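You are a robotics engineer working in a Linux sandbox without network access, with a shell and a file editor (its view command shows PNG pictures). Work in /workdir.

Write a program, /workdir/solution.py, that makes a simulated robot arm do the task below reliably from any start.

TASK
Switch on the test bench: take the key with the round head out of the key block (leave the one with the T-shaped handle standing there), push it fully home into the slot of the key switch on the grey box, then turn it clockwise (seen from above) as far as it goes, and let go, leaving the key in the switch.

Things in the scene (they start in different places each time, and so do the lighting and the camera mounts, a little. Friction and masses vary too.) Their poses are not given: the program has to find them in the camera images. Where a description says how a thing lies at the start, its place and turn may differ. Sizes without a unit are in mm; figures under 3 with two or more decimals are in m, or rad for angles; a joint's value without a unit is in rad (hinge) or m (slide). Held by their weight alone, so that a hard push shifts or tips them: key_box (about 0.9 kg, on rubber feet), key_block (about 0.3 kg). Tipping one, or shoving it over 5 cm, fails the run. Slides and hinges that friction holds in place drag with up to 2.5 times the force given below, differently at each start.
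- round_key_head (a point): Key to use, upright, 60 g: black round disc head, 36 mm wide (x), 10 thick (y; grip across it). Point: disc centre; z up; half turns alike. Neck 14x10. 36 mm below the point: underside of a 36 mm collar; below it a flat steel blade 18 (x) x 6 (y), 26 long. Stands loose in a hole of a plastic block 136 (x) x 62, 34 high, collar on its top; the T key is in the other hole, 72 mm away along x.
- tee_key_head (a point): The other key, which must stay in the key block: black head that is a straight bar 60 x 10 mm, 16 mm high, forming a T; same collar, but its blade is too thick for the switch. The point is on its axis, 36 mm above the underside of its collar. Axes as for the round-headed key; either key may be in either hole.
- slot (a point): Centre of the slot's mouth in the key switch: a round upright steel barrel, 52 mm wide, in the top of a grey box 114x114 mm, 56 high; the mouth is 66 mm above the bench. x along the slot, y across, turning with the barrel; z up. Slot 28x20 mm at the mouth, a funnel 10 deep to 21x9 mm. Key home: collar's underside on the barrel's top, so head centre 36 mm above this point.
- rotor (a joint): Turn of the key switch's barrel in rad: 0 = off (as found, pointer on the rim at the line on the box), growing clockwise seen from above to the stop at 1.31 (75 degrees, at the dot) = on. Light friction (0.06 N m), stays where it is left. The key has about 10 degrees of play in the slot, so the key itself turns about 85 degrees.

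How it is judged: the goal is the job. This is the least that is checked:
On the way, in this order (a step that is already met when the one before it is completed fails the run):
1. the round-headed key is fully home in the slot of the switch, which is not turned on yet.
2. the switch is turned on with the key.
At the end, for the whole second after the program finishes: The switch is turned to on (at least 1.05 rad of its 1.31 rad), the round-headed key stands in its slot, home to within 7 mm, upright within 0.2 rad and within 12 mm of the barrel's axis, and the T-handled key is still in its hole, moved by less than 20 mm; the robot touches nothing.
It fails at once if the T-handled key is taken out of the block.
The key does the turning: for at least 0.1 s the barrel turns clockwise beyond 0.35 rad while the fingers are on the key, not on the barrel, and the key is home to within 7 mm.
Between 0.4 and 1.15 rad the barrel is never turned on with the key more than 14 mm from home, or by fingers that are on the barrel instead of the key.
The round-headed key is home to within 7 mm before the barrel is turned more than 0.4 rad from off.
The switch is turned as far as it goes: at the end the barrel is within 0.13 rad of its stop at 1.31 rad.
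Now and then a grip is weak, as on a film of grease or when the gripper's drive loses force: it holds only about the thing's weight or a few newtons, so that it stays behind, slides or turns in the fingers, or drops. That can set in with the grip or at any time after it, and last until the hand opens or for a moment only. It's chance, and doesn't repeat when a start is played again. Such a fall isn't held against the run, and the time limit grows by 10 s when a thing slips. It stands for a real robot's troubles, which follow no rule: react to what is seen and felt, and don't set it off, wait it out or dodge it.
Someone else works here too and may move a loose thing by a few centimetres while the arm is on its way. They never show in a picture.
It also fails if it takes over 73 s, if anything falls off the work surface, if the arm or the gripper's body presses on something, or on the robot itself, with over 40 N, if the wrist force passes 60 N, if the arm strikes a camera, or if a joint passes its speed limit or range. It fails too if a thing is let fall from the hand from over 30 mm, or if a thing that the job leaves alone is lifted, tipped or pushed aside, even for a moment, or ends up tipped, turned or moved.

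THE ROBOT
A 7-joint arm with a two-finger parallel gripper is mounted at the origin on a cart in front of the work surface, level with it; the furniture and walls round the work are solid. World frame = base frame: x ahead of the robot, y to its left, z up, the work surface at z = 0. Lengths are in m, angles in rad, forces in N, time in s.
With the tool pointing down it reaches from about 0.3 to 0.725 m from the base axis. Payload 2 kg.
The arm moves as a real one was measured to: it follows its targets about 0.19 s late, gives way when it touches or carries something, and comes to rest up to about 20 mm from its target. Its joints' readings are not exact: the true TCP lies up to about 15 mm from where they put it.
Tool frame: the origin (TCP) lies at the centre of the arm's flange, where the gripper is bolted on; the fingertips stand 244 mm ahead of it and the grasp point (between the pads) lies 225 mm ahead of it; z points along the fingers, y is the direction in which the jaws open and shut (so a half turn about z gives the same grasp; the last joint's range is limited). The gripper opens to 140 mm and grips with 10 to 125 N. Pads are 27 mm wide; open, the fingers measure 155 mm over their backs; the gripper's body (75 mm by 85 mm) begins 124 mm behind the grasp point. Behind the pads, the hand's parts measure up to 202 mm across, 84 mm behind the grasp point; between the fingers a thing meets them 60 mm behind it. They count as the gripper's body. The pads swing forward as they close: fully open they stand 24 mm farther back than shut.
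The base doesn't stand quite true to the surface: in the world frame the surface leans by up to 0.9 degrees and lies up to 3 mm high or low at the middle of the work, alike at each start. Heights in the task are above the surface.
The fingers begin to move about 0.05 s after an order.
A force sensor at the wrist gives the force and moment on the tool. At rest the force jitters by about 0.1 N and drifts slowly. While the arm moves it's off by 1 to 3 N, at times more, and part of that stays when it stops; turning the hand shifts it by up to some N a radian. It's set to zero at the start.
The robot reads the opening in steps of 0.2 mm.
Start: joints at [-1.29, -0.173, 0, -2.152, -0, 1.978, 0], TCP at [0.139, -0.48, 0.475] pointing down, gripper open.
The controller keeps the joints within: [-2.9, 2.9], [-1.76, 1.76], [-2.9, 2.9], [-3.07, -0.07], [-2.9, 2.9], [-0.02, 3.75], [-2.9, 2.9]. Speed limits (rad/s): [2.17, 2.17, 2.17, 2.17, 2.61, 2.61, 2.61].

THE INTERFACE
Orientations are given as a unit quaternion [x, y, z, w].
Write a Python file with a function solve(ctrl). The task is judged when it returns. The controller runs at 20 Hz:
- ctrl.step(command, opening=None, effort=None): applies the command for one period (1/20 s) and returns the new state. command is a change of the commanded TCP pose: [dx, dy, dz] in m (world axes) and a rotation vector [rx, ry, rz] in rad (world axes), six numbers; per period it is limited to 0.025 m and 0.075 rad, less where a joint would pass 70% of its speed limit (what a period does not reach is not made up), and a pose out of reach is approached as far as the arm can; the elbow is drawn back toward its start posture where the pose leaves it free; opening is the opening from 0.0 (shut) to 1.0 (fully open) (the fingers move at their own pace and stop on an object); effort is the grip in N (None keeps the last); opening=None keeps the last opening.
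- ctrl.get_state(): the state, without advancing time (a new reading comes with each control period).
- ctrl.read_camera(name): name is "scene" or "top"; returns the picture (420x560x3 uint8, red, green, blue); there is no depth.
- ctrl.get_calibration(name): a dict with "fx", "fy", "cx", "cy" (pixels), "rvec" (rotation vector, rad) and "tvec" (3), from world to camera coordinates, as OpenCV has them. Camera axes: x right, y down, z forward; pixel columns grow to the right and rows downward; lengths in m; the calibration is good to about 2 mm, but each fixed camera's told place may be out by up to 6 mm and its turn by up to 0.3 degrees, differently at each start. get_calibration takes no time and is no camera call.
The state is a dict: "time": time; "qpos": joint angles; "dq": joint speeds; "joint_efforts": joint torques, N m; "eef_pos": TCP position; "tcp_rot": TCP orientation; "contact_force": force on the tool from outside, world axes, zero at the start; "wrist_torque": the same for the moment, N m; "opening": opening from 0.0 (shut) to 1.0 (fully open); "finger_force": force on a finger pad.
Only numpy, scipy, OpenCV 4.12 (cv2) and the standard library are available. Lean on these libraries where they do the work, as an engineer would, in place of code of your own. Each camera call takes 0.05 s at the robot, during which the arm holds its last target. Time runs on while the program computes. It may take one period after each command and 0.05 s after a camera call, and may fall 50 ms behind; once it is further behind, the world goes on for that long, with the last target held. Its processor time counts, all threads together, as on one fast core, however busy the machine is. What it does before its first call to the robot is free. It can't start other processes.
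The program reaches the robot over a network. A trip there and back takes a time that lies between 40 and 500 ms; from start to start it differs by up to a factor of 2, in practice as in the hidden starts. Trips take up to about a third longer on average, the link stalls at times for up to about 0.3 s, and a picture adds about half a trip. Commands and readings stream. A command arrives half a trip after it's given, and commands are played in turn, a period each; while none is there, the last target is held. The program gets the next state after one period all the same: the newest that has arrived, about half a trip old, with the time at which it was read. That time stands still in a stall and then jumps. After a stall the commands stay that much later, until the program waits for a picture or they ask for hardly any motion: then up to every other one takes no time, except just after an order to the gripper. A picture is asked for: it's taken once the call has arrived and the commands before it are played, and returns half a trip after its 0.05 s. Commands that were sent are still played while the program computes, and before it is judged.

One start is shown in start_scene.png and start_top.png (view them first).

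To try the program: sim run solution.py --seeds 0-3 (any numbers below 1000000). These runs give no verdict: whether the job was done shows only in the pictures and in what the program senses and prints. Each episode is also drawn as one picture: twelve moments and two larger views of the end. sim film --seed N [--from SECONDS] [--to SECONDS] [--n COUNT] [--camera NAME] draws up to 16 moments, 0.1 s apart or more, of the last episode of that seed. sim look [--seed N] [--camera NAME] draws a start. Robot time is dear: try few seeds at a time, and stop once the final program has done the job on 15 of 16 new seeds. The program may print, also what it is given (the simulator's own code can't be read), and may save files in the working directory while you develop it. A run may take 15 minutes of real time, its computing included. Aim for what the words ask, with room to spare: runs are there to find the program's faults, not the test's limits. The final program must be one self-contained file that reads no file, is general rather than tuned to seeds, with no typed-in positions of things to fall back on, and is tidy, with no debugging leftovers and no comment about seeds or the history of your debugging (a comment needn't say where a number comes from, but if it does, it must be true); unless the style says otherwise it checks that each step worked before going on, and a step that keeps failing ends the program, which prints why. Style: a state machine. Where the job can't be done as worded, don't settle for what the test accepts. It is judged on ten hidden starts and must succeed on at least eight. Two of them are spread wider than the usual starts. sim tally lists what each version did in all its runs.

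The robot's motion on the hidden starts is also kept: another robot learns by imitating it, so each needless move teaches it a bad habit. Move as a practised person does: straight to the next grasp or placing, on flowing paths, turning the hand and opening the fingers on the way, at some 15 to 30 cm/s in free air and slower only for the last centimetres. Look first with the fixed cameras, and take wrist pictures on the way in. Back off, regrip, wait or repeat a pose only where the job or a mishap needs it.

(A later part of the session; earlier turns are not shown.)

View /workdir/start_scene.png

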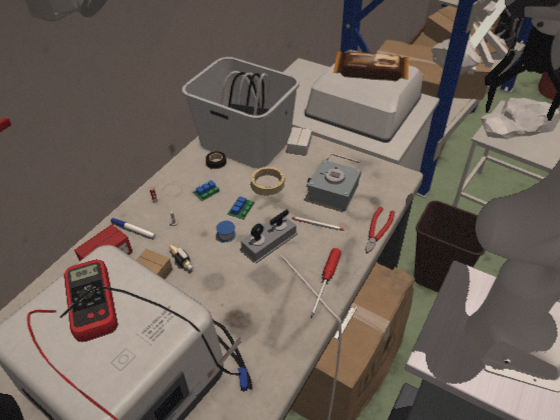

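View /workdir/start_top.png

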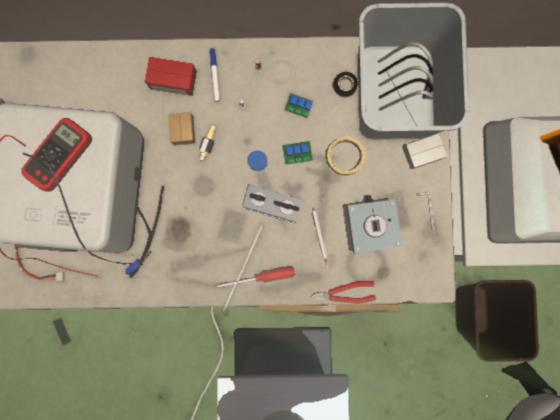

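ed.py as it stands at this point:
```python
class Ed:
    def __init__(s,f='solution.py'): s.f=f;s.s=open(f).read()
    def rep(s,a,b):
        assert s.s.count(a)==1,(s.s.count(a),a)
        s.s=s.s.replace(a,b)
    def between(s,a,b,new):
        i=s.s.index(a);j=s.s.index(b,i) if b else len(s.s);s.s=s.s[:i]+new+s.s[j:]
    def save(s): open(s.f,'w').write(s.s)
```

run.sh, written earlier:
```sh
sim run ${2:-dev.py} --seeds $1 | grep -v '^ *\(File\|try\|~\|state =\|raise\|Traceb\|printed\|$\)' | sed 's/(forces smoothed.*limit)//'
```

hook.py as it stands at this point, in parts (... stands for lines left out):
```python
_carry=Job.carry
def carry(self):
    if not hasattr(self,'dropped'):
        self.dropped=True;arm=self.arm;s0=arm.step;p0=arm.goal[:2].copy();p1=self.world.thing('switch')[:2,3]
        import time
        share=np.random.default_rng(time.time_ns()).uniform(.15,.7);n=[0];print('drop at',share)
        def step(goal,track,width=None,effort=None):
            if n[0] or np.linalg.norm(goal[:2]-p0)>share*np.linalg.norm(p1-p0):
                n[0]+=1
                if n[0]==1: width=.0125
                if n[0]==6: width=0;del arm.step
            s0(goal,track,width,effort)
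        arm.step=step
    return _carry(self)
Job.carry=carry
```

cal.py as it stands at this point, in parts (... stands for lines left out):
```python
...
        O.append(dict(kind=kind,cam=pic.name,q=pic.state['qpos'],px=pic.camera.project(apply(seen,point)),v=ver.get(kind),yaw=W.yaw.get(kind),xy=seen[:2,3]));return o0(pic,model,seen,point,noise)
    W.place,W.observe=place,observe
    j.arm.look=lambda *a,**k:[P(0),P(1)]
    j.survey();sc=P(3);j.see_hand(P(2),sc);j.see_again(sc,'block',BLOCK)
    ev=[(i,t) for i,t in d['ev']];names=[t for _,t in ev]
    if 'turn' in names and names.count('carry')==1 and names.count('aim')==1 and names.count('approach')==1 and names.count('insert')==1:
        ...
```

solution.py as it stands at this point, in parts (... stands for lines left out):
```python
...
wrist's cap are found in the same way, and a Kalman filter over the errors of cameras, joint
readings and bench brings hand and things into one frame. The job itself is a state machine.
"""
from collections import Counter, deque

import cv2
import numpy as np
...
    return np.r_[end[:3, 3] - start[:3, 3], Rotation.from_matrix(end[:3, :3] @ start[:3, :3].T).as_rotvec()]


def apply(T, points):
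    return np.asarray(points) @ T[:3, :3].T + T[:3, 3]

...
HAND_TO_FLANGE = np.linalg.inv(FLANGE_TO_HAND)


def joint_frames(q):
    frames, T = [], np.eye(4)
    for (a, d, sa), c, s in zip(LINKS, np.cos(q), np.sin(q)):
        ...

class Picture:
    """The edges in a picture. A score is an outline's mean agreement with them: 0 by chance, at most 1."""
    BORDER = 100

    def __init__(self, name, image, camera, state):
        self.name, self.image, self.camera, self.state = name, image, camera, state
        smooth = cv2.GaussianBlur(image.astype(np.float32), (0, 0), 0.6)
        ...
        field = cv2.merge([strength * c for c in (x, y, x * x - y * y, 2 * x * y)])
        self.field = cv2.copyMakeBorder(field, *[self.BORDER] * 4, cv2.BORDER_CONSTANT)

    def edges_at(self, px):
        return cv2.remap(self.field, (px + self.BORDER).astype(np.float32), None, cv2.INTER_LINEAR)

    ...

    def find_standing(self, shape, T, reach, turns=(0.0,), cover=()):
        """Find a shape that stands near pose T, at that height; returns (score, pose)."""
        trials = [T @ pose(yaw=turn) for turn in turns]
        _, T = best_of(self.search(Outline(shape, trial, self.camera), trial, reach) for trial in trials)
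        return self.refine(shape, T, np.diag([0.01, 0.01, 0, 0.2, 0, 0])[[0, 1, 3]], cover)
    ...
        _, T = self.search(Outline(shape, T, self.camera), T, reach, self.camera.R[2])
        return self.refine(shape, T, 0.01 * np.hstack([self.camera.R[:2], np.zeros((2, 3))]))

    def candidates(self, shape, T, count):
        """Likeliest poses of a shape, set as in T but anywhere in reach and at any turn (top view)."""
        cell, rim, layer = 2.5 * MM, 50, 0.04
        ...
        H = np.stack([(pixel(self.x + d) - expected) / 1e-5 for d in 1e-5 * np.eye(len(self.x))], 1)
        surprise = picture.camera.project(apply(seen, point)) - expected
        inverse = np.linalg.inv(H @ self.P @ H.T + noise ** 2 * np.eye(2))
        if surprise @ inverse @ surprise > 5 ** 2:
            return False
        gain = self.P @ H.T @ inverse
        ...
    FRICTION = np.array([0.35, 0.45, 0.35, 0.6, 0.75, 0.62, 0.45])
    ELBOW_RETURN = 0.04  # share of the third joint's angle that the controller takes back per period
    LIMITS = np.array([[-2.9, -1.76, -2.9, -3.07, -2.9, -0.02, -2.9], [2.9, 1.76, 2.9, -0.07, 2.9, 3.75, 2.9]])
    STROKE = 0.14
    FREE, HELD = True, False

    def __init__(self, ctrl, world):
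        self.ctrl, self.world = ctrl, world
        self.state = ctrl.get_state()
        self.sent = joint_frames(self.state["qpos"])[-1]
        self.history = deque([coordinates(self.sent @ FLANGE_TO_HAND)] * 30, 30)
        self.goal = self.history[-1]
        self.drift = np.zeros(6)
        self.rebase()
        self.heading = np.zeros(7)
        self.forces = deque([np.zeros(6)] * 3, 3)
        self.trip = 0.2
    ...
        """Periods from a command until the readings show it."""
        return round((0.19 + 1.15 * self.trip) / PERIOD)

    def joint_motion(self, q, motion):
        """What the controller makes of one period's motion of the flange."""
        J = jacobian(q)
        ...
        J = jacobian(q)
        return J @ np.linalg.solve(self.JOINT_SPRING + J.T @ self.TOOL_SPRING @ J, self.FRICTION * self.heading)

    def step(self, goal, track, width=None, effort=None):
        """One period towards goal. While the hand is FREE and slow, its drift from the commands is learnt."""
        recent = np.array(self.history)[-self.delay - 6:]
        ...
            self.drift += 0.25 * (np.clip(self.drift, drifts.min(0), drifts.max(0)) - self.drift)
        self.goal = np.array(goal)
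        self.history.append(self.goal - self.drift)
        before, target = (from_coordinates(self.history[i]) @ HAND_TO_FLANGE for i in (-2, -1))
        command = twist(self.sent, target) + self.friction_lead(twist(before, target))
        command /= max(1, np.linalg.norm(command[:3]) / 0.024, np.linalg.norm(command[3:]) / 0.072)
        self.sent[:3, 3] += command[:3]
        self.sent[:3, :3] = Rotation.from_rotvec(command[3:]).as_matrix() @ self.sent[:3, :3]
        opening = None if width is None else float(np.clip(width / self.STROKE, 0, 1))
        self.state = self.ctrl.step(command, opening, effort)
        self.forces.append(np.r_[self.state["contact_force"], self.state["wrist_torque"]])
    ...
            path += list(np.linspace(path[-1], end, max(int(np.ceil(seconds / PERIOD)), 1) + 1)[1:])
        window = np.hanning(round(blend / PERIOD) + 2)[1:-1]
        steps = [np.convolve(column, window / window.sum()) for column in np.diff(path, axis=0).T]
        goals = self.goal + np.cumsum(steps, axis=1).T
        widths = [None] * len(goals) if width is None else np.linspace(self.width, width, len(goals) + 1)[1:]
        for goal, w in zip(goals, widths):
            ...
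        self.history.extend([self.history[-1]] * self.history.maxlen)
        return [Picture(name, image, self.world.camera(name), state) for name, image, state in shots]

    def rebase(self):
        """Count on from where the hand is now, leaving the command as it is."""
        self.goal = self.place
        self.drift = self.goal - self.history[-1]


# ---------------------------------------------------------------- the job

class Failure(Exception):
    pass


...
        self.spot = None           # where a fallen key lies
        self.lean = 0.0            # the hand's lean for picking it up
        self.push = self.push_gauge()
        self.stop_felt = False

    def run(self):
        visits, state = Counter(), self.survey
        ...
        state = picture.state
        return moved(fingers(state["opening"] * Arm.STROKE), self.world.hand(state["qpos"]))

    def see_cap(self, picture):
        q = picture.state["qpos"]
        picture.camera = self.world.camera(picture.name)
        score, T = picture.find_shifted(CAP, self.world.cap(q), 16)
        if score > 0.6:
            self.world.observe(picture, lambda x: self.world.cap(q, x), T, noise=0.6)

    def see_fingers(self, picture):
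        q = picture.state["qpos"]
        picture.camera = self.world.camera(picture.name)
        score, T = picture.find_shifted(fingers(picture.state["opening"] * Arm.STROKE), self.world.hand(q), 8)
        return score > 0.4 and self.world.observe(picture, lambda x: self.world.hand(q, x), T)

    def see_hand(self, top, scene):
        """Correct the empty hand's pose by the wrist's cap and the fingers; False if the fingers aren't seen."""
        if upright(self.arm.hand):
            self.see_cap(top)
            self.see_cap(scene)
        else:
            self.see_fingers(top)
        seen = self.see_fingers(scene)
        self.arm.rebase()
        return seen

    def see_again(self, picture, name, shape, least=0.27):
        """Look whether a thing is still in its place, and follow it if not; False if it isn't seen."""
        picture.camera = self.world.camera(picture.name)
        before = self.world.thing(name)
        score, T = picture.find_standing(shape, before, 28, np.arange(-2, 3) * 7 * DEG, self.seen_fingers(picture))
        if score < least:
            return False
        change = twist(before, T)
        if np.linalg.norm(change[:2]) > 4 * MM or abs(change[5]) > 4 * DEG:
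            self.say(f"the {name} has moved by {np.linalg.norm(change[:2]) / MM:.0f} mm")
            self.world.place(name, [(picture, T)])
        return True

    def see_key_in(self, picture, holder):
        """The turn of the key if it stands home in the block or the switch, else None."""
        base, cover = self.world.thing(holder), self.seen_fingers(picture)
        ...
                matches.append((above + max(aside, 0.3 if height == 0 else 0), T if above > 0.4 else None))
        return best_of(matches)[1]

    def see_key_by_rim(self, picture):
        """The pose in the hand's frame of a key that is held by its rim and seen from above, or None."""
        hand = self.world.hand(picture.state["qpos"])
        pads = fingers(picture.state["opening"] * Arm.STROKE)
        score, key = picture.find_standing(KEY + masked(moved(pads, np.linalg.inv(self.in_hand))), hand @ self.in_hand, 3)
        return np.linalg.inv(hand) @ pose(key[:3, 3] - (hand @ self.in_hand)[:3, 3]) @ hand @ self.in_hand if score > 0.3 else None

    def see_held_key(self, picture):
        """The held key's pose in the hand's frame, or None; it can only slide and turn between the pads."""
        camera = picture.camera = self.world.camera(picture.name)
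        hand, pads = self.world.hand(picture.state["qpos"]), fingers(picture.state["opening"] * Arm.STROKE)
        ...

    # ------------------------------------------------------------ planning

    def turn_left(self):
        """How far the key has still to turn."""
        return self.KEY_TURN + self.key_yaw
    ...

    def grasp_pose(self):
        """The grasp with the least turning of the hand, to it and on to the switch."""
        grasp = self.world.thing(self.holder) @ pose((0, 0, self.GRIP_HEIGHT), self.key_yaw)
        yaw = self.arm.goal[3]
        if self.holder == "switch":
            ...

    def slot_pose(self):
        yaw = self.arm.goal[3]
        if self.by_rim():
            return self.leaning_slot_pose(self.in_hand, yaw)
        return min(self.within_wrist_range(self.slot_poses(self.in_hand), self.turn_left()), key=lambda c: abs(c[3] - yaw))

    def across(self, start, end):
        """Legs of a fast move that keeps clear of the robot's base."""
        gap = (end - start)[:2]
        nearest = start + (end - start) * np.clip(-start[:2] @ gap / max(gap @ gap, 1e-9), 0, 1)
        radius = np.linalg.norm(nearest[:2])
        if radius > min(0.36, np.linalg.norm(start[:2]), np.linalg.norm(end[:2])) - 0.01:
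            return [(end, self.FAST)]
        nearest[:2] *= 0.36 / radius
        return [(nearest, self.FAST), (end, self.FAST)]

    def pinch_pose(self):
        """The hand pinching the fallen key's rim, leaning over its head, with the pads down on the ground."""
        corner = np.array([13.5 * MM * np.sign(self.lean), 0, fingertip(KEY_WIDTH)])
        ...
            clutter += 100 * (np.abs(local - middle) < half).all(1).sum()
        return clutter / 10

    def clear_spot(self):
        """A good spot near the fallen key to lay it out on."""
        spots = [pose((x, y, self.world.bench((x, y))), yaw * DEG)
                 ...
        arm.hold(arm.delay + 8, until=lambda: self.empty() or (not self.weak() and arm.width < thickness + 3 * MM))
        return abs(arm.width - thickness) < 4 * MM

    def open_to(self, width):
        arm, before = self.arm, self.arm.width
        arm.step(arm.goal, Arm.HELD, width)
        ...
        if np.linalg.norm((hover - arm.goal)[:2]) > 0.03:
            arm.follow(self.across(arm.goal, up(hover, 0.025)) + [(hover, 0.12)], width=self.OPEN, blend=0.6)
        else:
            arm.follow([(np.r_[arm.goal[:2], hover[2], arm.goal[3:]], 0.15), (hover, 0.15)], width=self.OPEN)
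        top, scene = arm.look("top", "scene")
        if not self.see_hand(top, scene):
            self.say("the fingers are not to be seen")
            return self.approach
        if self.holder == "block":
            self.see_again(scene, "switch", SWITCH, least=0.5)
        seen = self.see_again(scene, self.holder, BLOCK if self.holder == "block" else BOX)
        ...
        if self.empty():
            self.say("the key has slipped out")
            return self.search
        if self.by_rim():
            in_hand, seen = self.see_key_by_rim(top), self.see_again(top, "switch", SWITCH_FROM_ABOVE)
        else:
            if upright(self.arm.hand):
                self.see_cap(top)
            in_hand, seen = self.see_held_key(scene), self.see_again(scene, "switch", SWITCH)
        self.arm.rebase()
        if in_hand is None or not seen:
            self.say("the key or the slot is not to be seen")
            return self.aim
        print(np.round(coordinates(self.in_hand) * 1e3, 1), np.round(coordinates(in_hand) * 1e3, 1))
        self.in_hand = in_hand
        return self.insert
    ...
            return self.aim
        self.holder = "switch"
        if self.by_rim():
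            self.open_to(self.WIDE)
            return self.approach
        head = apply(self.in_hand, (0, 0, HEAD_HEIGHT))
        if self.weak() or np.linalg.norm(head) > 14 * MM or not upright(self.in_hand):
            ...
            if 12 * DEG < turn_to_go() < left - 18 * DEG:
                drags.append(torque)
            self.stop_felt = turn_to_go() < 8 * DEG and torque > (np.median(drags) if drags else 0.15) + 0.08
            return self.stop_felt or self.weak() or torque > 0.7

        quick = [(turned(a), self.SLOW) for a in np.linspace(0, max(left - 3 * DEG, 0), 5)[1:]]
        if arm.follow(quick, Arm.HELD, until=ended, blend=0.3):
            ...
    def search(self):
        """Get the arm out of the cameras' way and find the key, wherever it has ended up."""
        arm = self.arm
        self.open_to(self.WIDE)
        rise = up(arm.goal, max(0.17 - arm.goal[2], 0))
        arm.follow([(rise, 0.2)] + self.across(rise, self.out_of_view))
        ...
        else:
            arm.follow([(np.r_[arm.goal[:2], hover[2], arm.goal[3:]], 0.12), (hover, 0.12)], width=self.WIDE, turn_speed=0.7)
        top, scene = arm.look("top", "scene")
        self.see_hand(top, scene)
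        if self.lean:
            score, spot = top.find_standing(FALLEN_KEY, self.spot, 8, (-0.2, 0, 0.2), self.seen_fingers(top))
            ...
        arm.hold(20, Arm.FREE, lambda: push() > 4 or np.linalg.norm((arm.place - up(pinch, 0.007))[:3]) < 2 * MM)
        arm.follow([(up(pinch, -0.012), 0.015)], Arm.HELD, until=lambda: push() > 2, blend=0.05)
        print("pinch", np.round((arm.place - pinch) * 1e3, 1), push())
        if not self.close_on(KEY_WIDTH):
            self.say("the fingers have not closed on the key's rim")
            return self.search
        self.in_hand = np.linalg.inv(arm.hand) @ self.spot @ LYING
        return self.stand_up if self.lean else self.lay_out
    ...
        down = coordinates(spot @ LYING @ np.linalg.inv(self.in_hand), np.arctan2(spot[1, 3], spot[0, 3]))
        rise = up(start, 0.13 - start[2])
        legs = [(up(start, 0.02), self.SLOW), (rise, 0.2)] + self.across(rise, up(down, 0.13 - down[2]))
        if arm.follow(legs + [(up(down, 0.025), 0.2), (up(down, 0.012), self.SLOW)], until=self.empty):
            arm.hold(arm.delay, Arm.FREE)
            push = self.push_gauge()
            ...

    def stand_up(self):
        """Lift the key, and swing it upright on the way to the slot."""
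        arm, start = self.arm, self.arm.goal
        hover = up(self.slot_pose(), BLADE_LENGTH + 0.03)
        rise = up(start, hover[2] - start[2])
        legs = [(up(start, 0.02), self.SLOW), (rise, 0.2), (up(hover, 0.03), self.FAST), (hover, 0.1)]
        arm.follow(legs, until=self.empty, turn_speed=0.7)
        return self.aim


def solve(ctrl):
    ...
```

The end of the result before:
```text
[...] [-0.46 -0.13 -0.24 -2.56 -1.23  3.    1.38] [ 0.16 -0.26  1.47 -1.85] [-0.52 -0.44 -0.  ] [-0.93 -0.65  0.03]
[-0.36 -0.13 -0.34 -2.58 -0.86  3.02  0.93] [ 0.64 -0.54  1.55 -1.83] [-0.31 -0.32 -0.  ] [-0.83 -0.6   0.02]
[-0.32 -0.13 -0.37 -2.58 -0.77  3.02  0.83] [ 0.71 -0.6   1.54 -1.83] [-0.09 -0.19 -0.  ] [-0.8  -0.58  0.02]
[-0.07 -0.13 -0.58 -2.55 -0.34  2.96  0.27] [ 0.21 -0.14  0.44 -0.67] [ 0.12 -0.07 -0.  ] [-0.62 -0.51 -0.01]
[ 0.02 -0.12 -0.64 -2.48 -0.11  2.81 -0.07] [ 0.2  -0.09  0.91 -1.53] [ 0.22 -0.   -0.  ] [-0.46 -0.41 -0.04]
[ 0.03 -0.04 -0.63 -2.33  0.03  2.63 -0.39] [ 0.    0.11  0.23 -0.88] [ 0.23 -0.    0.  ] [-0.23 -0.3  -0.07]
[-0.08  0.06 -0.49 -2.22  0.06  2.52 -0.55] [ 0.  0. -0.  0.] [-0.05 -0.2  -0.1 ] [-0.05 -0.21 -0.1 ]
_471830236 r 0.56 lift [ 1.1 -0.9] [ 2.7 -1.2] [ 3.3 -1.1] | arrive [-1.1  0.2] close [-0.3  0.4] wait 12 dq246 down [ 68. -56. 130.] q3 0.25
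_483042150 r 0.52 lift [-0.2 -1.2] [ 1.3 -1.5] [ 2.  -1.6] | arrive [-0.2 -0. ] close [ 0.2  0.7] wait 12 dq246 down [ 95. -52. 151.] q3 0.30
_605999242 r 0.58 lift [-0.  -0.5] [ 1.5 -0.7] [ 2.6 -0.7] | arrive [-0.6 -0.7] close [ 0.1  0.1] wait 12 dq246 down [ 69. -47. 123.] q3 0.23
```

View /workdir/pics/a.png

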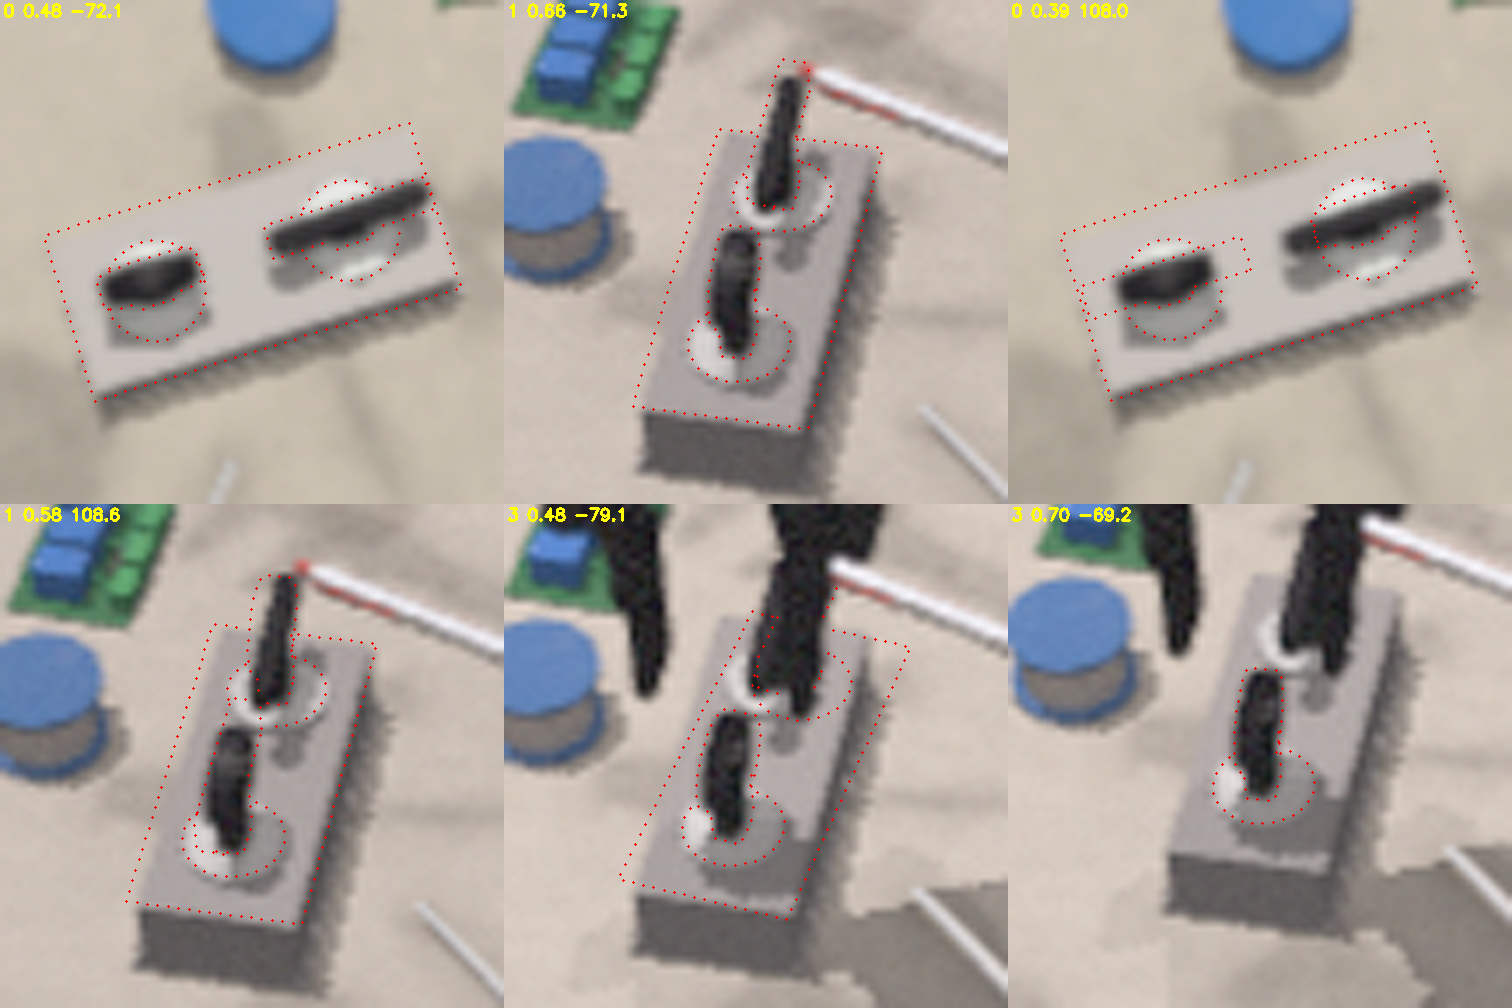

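```bash
cd /workdir; python3 - <<'E'
from ed import Ed
e=Ed()
e.rep("from collections import Counter, deque\n","import copy\nfrom collections import Counter, deque\n")
e.rep('''    def edges_at(''','''    def without(self, cover):
        """A copy in which no edges are found where the shape cover, in world coordinates, is."""
        blank = copy.copy(self)
        blank.field = self.field.copy()
        for corners, _ in cover:
            hull = cv2.convexHull(np.rint(self.camera.project(corners) + self.BORDER).astype(np.int32))
            cv2.fillConvexPoly(blank.field, hull, (0, 0, 0, 0))
            cv2.polylines(blank.field, [hull], True, (0, 0, 0, 0), 2)
        return blank

    def edges_at(''')
e.between("        trials = [T @ pose","    def candidates(",'''        clear, trials = self.without(cover) if cover else self, [T @ pose(yaw=turn) for turn in turns]
        _, T = best_of(clear.search(Outline(shape, trial, self.camera), trial, reach) for trial in trials)
        return self.refine(shape, T, self.STANDING, cover)

    def find_shifted(self, shape, T, reach, cover=()):
        """Find a shape by sliding it across the line of sight; returns (score, pose)."""
        clear = self.without(cover) if cover else self
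        _, T = clear.search(Outline(shape, T, self.camera), T, reach, self.camera.R[2])
        return self.refine(shape, T, 0.01 * np.hstack([self.camera.R[:2], np.zeros((2, 3))]), cover)

''')
e.rep("    BORDER = 100\n","    BORDER = 100\n    STANDING = np.diag([0.01, 0.01, 0, 0.2, 0, 0])[[0, 1, 3]]\n")
e.rep("surprise > 5 ** 2","surprise > 4.5 ** 2")
# arm
e.rep("    STROKE = 0.14\n","    MAX_STEP = 0.6 * PERIOD * np.array([2.17] * 4 + [2.61] * 3)\n    STROKE = 0.14\n")
e.rep('''        self.sent = joint_frames(self.state["qpos"])[-1]
        self.history = deque([coordinates(self.sent @ FLANGE_TO_HAND)] * 30, 30)
        self.goal = self.history[-1]
        self.drift = np.zeros(6)
        self.rebase()
''','''        self.goal = np.zeros(6)  # where the hand should be
        self.drift = np.zeros(6)  # where it comes to rest, less where it is told to go
        self.history = deque(maxlen=30)  # where it has been told to go
        self.sent = self.sent_joints = None  # the controller's target for the flange, and for the joints
        self.rebase()
''')
e.rep('''        opening = None if width''','''        self.sent_joints = self.sent_joints + self.joint_motion(self.sent_joints, self.sent)
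        opening = None if width''')
e.between("    def joint_motion(","    def step(self, goal",'''    def joint_motion(self, q, target):
        """How the controller moves the joints in one period to bring the flange to target."""
        J = jacobian(q)
        inverse = np.linalg.pinv(J)
        return inverse @ twist(joint_frames(q)[-1], target) - self.ELBOW_RETURN * q[2] * (np.eye(7) - inverse @ J)[:, 2]

    def joint_margin(self, waypoints):
        """How near a path through these coordinates would come to a joint's limit."""
        q, margin = self.sent_joints, np.inf
        for start, end in zip([self.goal] + waypoints, waypoints):
            for c in np.linspace(start, end, 40):
                q = q + self.joint_motion(q, flange_at(c))
                margin = min(margin, (q - self.LIMITS[0]).min(), (self.LIMITS[1] - q).min())
        return margin

    def joint_step(self, start, end):
        """How the joints move for one period's move of the hand between these coordinates."""
        flange = joint_frames(self.sent_joints)[-1]
        return self.joint_motion(self.sent_joints, displaced(flange, twist(flange_at(start), flange_at(end))))

    def friction_lead(self):
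        """How far the target must run ahead for the arm's springs to overcome the joints' friction."""
        self.heading = np.clip(self.heading + self.joint_step(self.history[-2], self.history[-1]) / 0.004, -1, 1)
        J = jacobian(self.sent_joints)
        return J @ np.linalg.solve(self.JOINT_SPRING + J.T @ self.TOOL_SPRING @ J, self.FRICTION * self.heading)

''')
e.between("        before, target = (","        command /= max(",'''        command = twist(self.sent, flange_at(self.history[-1])) + self.friction_lead()
''')
e.between("        self.sent[:3, 3] += command","        self.sent_joints = self.sent_joints","        self.sent = displaced(self.sent, command)\n")
e.rep('''def apply(''','''def displaced(T, change):
    """Pose T after a twist."""
    result = pose(T[:3, 3] + change[:3])
    result[:3, :3] = Rotation.from_rotvec(change[3:]).as_matrix() @ T[:3, :3]
    return result


def apply(''')
e.rep('''def joint_frames(''','''def flange_at(hand_coordinates):
    return from_coordinates(hand_coordinates) @ HAND_TO_FLANGE


def joint_frames(''')
e.between("        goals = self.goal + np.cumsum","    def hold(",'''        goals = np.vstack([self.goal, self.goal + np.cumsum(steps, axis=1).T])
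        last, progress, first_width = len(goals) - 1, 0.0, self.width

        def goal_at(s):
            return np.array([np.interp(s, np.arange(last + 1), column) for column in goals.T])

        while progress < last:
            load = np.abs(self.joint_step(self.goal, goal_at(progress + 1)) / self.MAX_STEP).max()
            progress = min(progress + 1 / np.clip(load, 1, 5), last)
            self.step(goal_at(progress), track, width and first_width + (width - first_width) * progress / last)
            if until and until():
                return False
        return True

''')
e.between("    def rebase(","\n\n# ------",'''    def rebase(self):
        """With the arm at rest in free air, count on from where the hand is now."""
        reading = joint_frames(self.state["qpos"])[-1]
        gap = np.full(6, np.inf) if self.sent is None else twist(reading, self.sent)
        if np.linalg.norm(gap[:3]) > 0.025 or np.linalg.norm(gap[3:]) > 5 * DEG:  # commands have been cut short
            self.sent, self.sent_joints = reading, np.array(self.state["qpos"])
            self.history.extend([coordinates(reading @ FLANGE_TO_HAND, self.goal[3])] * self.history.maxlen)
        self.goal = self.place
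        self.drift = self.goal - self.history[-1]
''')
# seeing
e.between("    def see_cap(","    def see_key_in(",'''    def see_cap(self, picture):
        q = picture.state["qpos"]
        picture.camera = self.world.camera(picture.name)
        score, T = picture.find_shifted(CAP, self.world.cap(q), 16)
        return score > 0.6 and self.world.observe(picture, lambda x: self.world.cap(q, x), T, noise=0.6)

    def see_fingers(self, picture, cover):
        q, shape = picture.state["qpos"], fingers(picture.state["opening"] * Arm.STROKE)
        picture.camera = self.world.camera(picture.name)
        score, T = picture.find_shifted(shape, self.world.hand(q), 8, cover)
        return score > 0.5 and self.world.observe(picture, lambda x: self.world.hand(q, x), T)

    def see_hand(self, top, scene, keys):
        """Correct the empty hand's pose by the wrist's cap and by the fingers, where the keys don't blur them."""
        keys = [part for part in keys if part[1] == BLACK]
        seen = [self.see_cap(top), self.see_cap(scene)] if upright(self.arm.hand) else [self.see_fingers(top, keys)]
        seen.append(self.see_fingers(scene, keys))
        self.hand_seen = self.hand_seen or sum(seen) >= 2
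        self.arm.rebase()

    def see_again(self, picture, name, shape, least=0.27, cover=()):
        """Look whether a thing is still in its place, and follow it if not; False if it isn't seen."""
        picture.camera = self.world.camera(picture.name)
        before, cover = self.world.thing(name), self.seen_fingers(picture) + list(cover)
        score, T = picture.refine(shape, before, Picture.STANDING, cover)
        elsewhere = picture.find_standing(shape, before, 28, np.arange(-3, 4) * 5 * DEG, cover)
        if elsewhere[0] > score + 0.04:
            score, T = elsewhere
        if score < least:
            return False
        change = twist(before, T)
        if np.linalg.norm(change[:2]) > 4 * MM or abs(change[5]) > 4 * DEG:
            self.say(f"the {name} has moved by {np.linalg.norm(change[:2]) / MM:.0f} mm")
            self.world.place(name, [(picture, T)])
        return True

''')
e.rep("        self.stop_felt = False\n","        self.hand_seen = self.stop_felt = False\n")
e.between("    def see_key_by_rim(","    def see_held_key(",'''    def see_key_by_rim(self, picture):
        """The pose in the hand's frame of a key that is held by its rim and seen from above, or None."""
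        picture.camera = self.world.camera(picture.name)
        hand = self.world.hand(picture.state["qpos"])
        expected = hand @ self.in_hand
        score, key = picture.find_standing(KEY, expected, 3, cover=self.seen_fingers(picture))
        return np.linalg.inv(hand) @ pose(key[:3, 3] - expected[:3, 3]) @ expected if score > 0.3 else None

''')
e.between("        if not self.see_hand(top, scene):","        if self.holder == \"block\":",'''        self.see_hand(top, scene, moved(BLOCK if self.holder == "block" else KEY, self.standing_key()))
        if not self.hand_seen:
            self.say("the hand is not to be seen")
            return self.approach
''')
e.rep("        self.see_hand(top, scene)\n","        self.see_hand(top, scene, moved(FALLEN_KEY, self.spot))\n")
e.rep('''grasp = self.world.thing(self.holder) @ pose((0, 0, self.GRIP_HEIGHT), self.key_yaw)''','''grasp = self.standing_key() @ pose((0, 0, self.GRIP_HEIGHT))''')
e.rep('''    def turn_left(''','''    def standing_key(self):
        return self.world.thing(self.holder) @ pose(yaw=self.key_yaw)

    def turn_left(''')
e.rep('''            arm.follow([(np.r_[arm.goal[:2], hover[2], arm.goal[3:]], 0.15), (hover, 0.15)], width=self.OPEN)
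''','''            risen, righted = np.r_[arm.goal[:2], hover[2], arm.goal[3:]], np.r_[hover[:3], arm.goal[3], 0, 0]
            arm.follow([(risen, 0.15), (righted, 0.15), (hover, 0.15)], width=self.OPEN)
''')
e.between("        if self.by_rim():\n            in_hand, seen","        print(np.round(coordinates(self.in_hand)",'''        if self.by_rim():
            picture, shape, in_hand = top, SWITCH_FROM_ABOVE, self.see_key_by_rim(top)
        else:
            if upright(self.arm.hand):
                self.see_cap(top)
            picture, shape, in_hand = scene, SWITCH, self.see_held_key(scene)
        self.arm.rebase()
        if in_hand is None or not self.see_again(picture, "switch", shape, cover=moved(FREE_KEY, self.arm.hand @ in_hand)):
            self.say("the key or the slot is not to be seen")
            return self.aim
''')
# lifting
e.between("    def carry(","    def aim(",'''    def carry(self):
        """Draw the key straight out of its hole and take it over the slot."""
        start, hover = self.arm.goal, up(self.slot_pose(), BLADE_LENGTH + 0.03)
        clear = up(start, hover[2] + 0.018 - start[2])
        legs = [(up(start, 0.035), self.SLOW), (clear, 0.2)] + self.across(clear, up(hover, 0.018)) + [(hover, 0.1)]
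        if self.take_along(legs, turn_speed=1.1):
            return self.aim
        if not self.empty():
            return self.regrip
        return self.approach if np.linalg.norm((self.arm.place - start)[:2]) < 0.02 else self.search

''')
e.rep('''    def open_to(''','''    def take_along(self, legs, turn_speed=1.0):
        """Lift the key and go along legs. False if it is lost, or was set down again as the grip went weak."""
        arm, start, push = self.arm, self.arm.goal, self.push_gauge()

        def failing():
            return self.empty() or (self.weak() and np.linalg.norm((arm.goal - start)[:3]) < 0.03)

        if arm.follow(legs, until=failing, turn_speed=turn_speed):
            return True
        self.say("the key has slipped out" if self.empty() else "the grip has gone weak")
        if not self.empty():
            arm.follow([(start, self.SLOW)], Arm.HELD, until=lambda: push() > 6, blend=0.2)
            arm.hold(4)
        return False

    def open_to(''')
e.rep('''            return self.stop_felt or self.weak() or torque > 0.7
''','''            strayed = np.linalg.norm((apply(arm.hand, self.in_hand[:3, 3]) - axis)[:2]) > 15 * MM
            return self.stop_felt or self.weak() or strayed or torque > 0.7
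''')
e.between("    def pinch_pose(","    def clear_spot(",'''    def blocked(self, points, margin):
        """How many of these points lie within margin of the box or the block, seen from above."""
        count = 0
        for name, middle, half in (("switch", (0, 0), (57, 57)), ("block", (36, 0), (68, 31))):
            local = apply(np.linalg.inv(self.world.thing(name)), points)[:, :2] / MM
            count += (np.abs(local - middle) < np.add(half, margin / MM)).all(1).sum()
        return count

    def pinch_pose(self):
        """The hand pinching the fallen key's rim, with the pads down on the ground."""
        if self.lean:
            def cost(c):
                slot = self.leaning_slot_pose(np.linalg.inv(from_coordinates(c)) @ self.spot @ LYING, c[3])
                return abs(c[3] - self.arm.goal[3]) - 100 * min(self.arm.joint_margin([c, slot]), 0.12)

            hand = self.spot @ pose(pitch=self.lean) @ pose((-13.5 * MM, 0, -fingertip(KEY_WIDTH)))
            return min(self.within_wrist_range(half_turns(hand)), key=cost)
        pads = cuboid((-13.5, 0, 13.5), (-33, -25, 25, 33), (0,))
        for turn in (0, 15, -15, 30, -30, 45, -45):
            hand = self.spot @ pose((0, 0, -fingertip(KEY_WIDTH)), turn * DEG)
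            if self.spot[2, 3] > 0.02 or not self.blocked(apply(hand, pads), 2 * MM):
                return min(self.within_wrist_range(half_turns(hand)), key=lambda c: abs(c[3] - self.arm.goal[3]))
        raise Failure("the key lies too close to the box or the block for the fingers")

    def awkwardness(self, spot):
        """How badly a spot suits picking the key up with a leaning hand; below 1 it suits well."""
        x, y, z = spot[:3, 3]
        if not (0.39 < x < 0.61 and -0.11 < y < 0.23 and z < 0.02 and abs(wrap(yaw_of(spot) + np.pi / 2)) < 35 * DEG):
            return np.inf
        footprint = np.mgrid[-0.07:0.06:0.004, -0.04:0.041:0.004, 0:1].reshape(3, -1).T
        column, row = np.rint(self.first_top.camera.project(apply(spot, footprint))).astype(int).T
        clutter = (np.hypot(*self.first_top.gradient[row, column].T) > 7).sum()
        under_hand = apply(spot, np.mgrid[-0.07:0.14:0.02, -0.06:0.061:0.02, 0:1].reshape(3, -1).T)
        return clutter / 10 + 10 * self.blocked(under_hand, 18 * MM)

''')
e.rep('''        if not self.close_on(KEY_WIDTH):
            self.say("the fingers have not closed on the key's rim")
''','''        if arm.place[2] - pinch[2] > 6 * MM or not self.close_on(KEY_WIDTH):
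            self.say("the fingers have not got down round the key's rim")
''')
e.between("        if arm.follow(legs + [(up(down, 0.025)","        self.open_to(self.WIDE)\n        self.spot,",'''        if not self.take_along(legs + [(up(down, 0.025), 0.2), (up(down, 0.012), self.SLOW)]):
            return self.search if self.empty() else self.pinch_again
        arm.hold(4, Arm.FREE)
        push = self.push_gauge()
        arm.follow([(up(down, -0.012), 0.025)], Arm.HELD, until=lambda: push() > 2, blend=0.05)
''')
e.rep('''        arm.follow(legs, until=self.empty, turn_speed=0.7)
        return self.aim
''','''        if self.take_along(legs, turn_speed=0.8):
            return self.aim
        return self.search if self.empty() else self.pinch_again

    def pinch_again(self):
        self.open_to(self.WIDE)
        return self.pinch
''')
e.rep("        arm, start = self.arm, self.arm.goal\n        hover = up(self.slot_pose(), BLADE_LENGTH + 0.03)\n        rise","        start, hover = self.arm.goal, up(self.slot_pose(), BLADE_LENGTH + 0.03)\n        rise")
e.save()
E
: > hook.py; sed -i 's/j.see_hand(P(2),sc)/j.see_hand(P(2),sc,moved(BLOCK,j.standing_key()))/' cal.py; sh run.sh 10-15
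```

```text
seed 10: ran (19.6 s, 0.75 s of it while the program computed)
  peaks : {'wrist_N': 13.36, 'joint_speed': 0.59}
      0.0 s  survey
      0.4 s  approach
      4.5 s  grasp
      6.7 s  carry
      9.6 s  aim
    [  0.    0.  -23.4   0.    0.    0. ] [  0.6  -0.  -29.4   0.   -0.7  -0. ]
     10.6 s  insert
     12.2 s  press
    insert [-0.6 -1.2 -5.4 -2.9 -4.6 -5.8] [-0.90313608 -0.074935    5.07807496  0.03037914  0.414616    0.01008268]
     13.2 s  turn
    turn -6.453022374351638 [ 0.80297327  0.22822773  3.62020825  0.03204039 -0.42283654  0.26413329] 0.14915012322527377
     16.4 s  release
    final -79.10367741220432
     18.2 s  conclude
     18.2 s  done: the switch is on
    /workdir/data/r_896570923.pkl trip 0.13 bench [-0.   3.  -6.8] cap [1.8 0.6 3.2] j [ 2.1 11.6  3.6 -5.4 13.  -2.5 -0. ]
seed 11: ran (20.87 s, 0.72 s of it while the program computed)
  peaks : {'wrist_N': 13.87, 'joint_speed': 0.61}
      0.0 s  survey
      0.6 s  approach
      5.2 s  grasp
      7.7 s  carry
     10.6 s  aim
    [  0.    0.  -31.5   0.    0.    0. ] [  1.7   0.  -29.5   0.2  -4.6  -0. ]
     11.7 s  insert
     13.4 s  press
    insert [-0.  -0.7  2.7  0.7 -2.5 -3.6] [-4.03997442e-01  5.90789187e-01  4.72254606e+00  3.41811004e-02
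      4.23031462e-01 -1.90192891e-03]
     14.1 s  turn
    turn -6.4890757167572435 [-0.95261229 -0.3689375   1.69035276 -0.10125083 -0.16515635  0.26062417] 0.16325903848066653
     17.4 s  release
    final -80.85180298589917
     19.4 s  conclude
     19.4 s  done: the switch is on
    /workdir/data/r_898202579.pkl trip 0.21 bench [-0.2  3.1 -6.7] cap [1.8 0.3 3.3] j [ 2.6 10.7  4.3 -7.  10.9 -3.4  0. ]
seed 12: ran (19.77 s, 0.77 s of it while the program computed)
  peaks : {'wrist_N': 11.72, 'joint_speed': 0.48}
      0.0 s  survey
      0.5 s  approach
      5.0 s  grasp
      7.0 s  carry
     10.3 s  aim
    [  0.    0.  -31.6   0.    0.    0. ] [  1.9   0.  -30.7   0.2  -4.9  -0. ]
     11.3 s  insert
     12.8 s  press
    insert [ 0.5  0.2  1.7 -0.3 -4.9  0.5] [-0.84304922 -0.13788355  4.57298435 -0.01395612  0.33521316  0.0050139 ]
     13.6 s  turn
    turn -5.794510656691712 [-0.40839821 -0.14568388  1.95630141 -0.2412961  -0.2136479   0.18701297] 0.08682542975820817
     16.7 s  release
    final -77.92095181633209
     18.3 s  conclude
     18.3 s  done: the switch is on
    /workdir/data/r_893684450.pkl trip 0.17 bench [ 0.1  3.1 -6.7] cap [1.7 0.6 3.2] j [ 1.7 11.6  3.4 -5.3 13.1 -1.9 -0. ]
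seed 13: ran (19.79 s, 0.79 s of it while the program computed)
  peaks : {'wrist_N': 13.51, 'joint_speed': 0.55}; upsets: ['key_box was moved 32 mm at 2.4 s']
      0.0 s  survey
      0.4 s  approach
      4.9 s  the switch has moved by 32 mm
      4.9 s  grasp
      7.1 s  carry
     10.2 s  aim
    [  0.    0.  -32.3   0.    0.    0. ] [  1.3  -0.  -31.5   0.1  -3.1  -0. ]
     11.2 s  insert
     12.8 s  press
    insert [ 0.7 -0.7  1.5 -2.3 -4.6 -3.4] [-0.35051344 -0.33329095  4.83862269  0.01115805  0.36969049  0.00686968]
     13.5 s  turn
    turn -5.695687113623671 [1.04512128e-01 1.28894004e+00 3.74724121e+00 1.95042612e-01
     7.95351385e-04 1.88884409e-01] 0.09483770080418585
     16.6 s  release
    final -79.29286795280551
     18.4 s  conclude
     18.4 s  done: the switch is on
    /workdir/data/r_893835318.pkl trip 0.16 bench [-0.1  3.  -6.9] cap [1.8 0.4 3.2] j [ 1.6 10.3  3.2 -4.9 12.  -2.4  0. ]
seed 14: ran (21.09 s, 0.68 s of it while the program computed)
  peaks : {'wrist_N': 11.19, 'joint_speed': 0.52}
      0.0 s  survey
      0.6 s  approach
      5.1 s  grasp
      7.6 s  carry
     11.0 s  aim
    [  0.    0.  -31.2   0.    0.    0. ] [  1.6   0.  -32.    0.3  -6.5  -0. ]
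     12.0 s  insert
     13.6 s  press
    insert [-0.5 -0.5 -0.1  1.2 -4.6 -6.5] [-0.37726796  0.52355793  4.76341935 -0.01969486  0.46331885 -0.01409801]
     14.4 s  turn
    turn -6.1758155600566615 [ 0.32899798  0.06617377  1.69582964  0.02223838 -0.3714094   0.25835239] 0.14039152103152447
     17.6 s  release
    final -86.97212757912084
     19.6 s  conclude
     19.6 s  done: the switch is on
    /workdir/data/r_935887722.pkl trip 0.18 bench [-0.1  3.1 -6.7] cap [1.8 0.4 3.2] j [ 3.1 11.   4.7 -5.4 11.9 -2.7  0. ]
seed 15: ran (19.39 s, 0.7 s of it while the program computed)
  peaks : {'wrist_N': 8.98, 'joint_speed': 0.58}
      0.0 s  survey
      0.5 s  approach
      5.2 s  grasp
      7.6 s  carry
     10.1 s  aim
    [  0.    0.  -29.2   0.    0.    0. ] [   3.9   -0.   -33.1   -0.2 -132.4    0. ]
     11.1 s  insert
     12.6 s  press
    insert [ 2.2 -2.2 -0.8 -0.4  1.8 -3.5] [-2.29128938 -0.1849566   5.72254435 -0.15147888  0.26312424  0.02127463]
     13.4 s  turn
    turn -6.14743583208614 [-2.30773682  0.01629321  4.977292   -0.03293151  0.8527809   0.29829207] 0.1763249130516959
     16.4 s  release
    final -75.57566803399034
     17.9 s  conclude
     17.9 s  done: the switch is on
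    /workdir/data/r_937727029.pkl trip 0.14 bench [-0.1  3.4 -5.8] cap [1.9 0.4 3.2] j [ 1.7 11.2  3.3 -5.9 11.9 -3.2  0. ]
seed 10 drawn, picture: /workdir/pics/film_29_10.png
seed 11 drawn, picture: /workdir/pics/film_29_11.png
seed 12 drawn, picture: /workdir/pics/film_29_12.png
seed 13 drawn, picture: /workdir/pics/film_29_13.png
seed 14 drawn, picture: /workdir/pics/film_29_14.png
seed 15 drawn, picture: /workdir/pics/film_29_15.png
6 run
```

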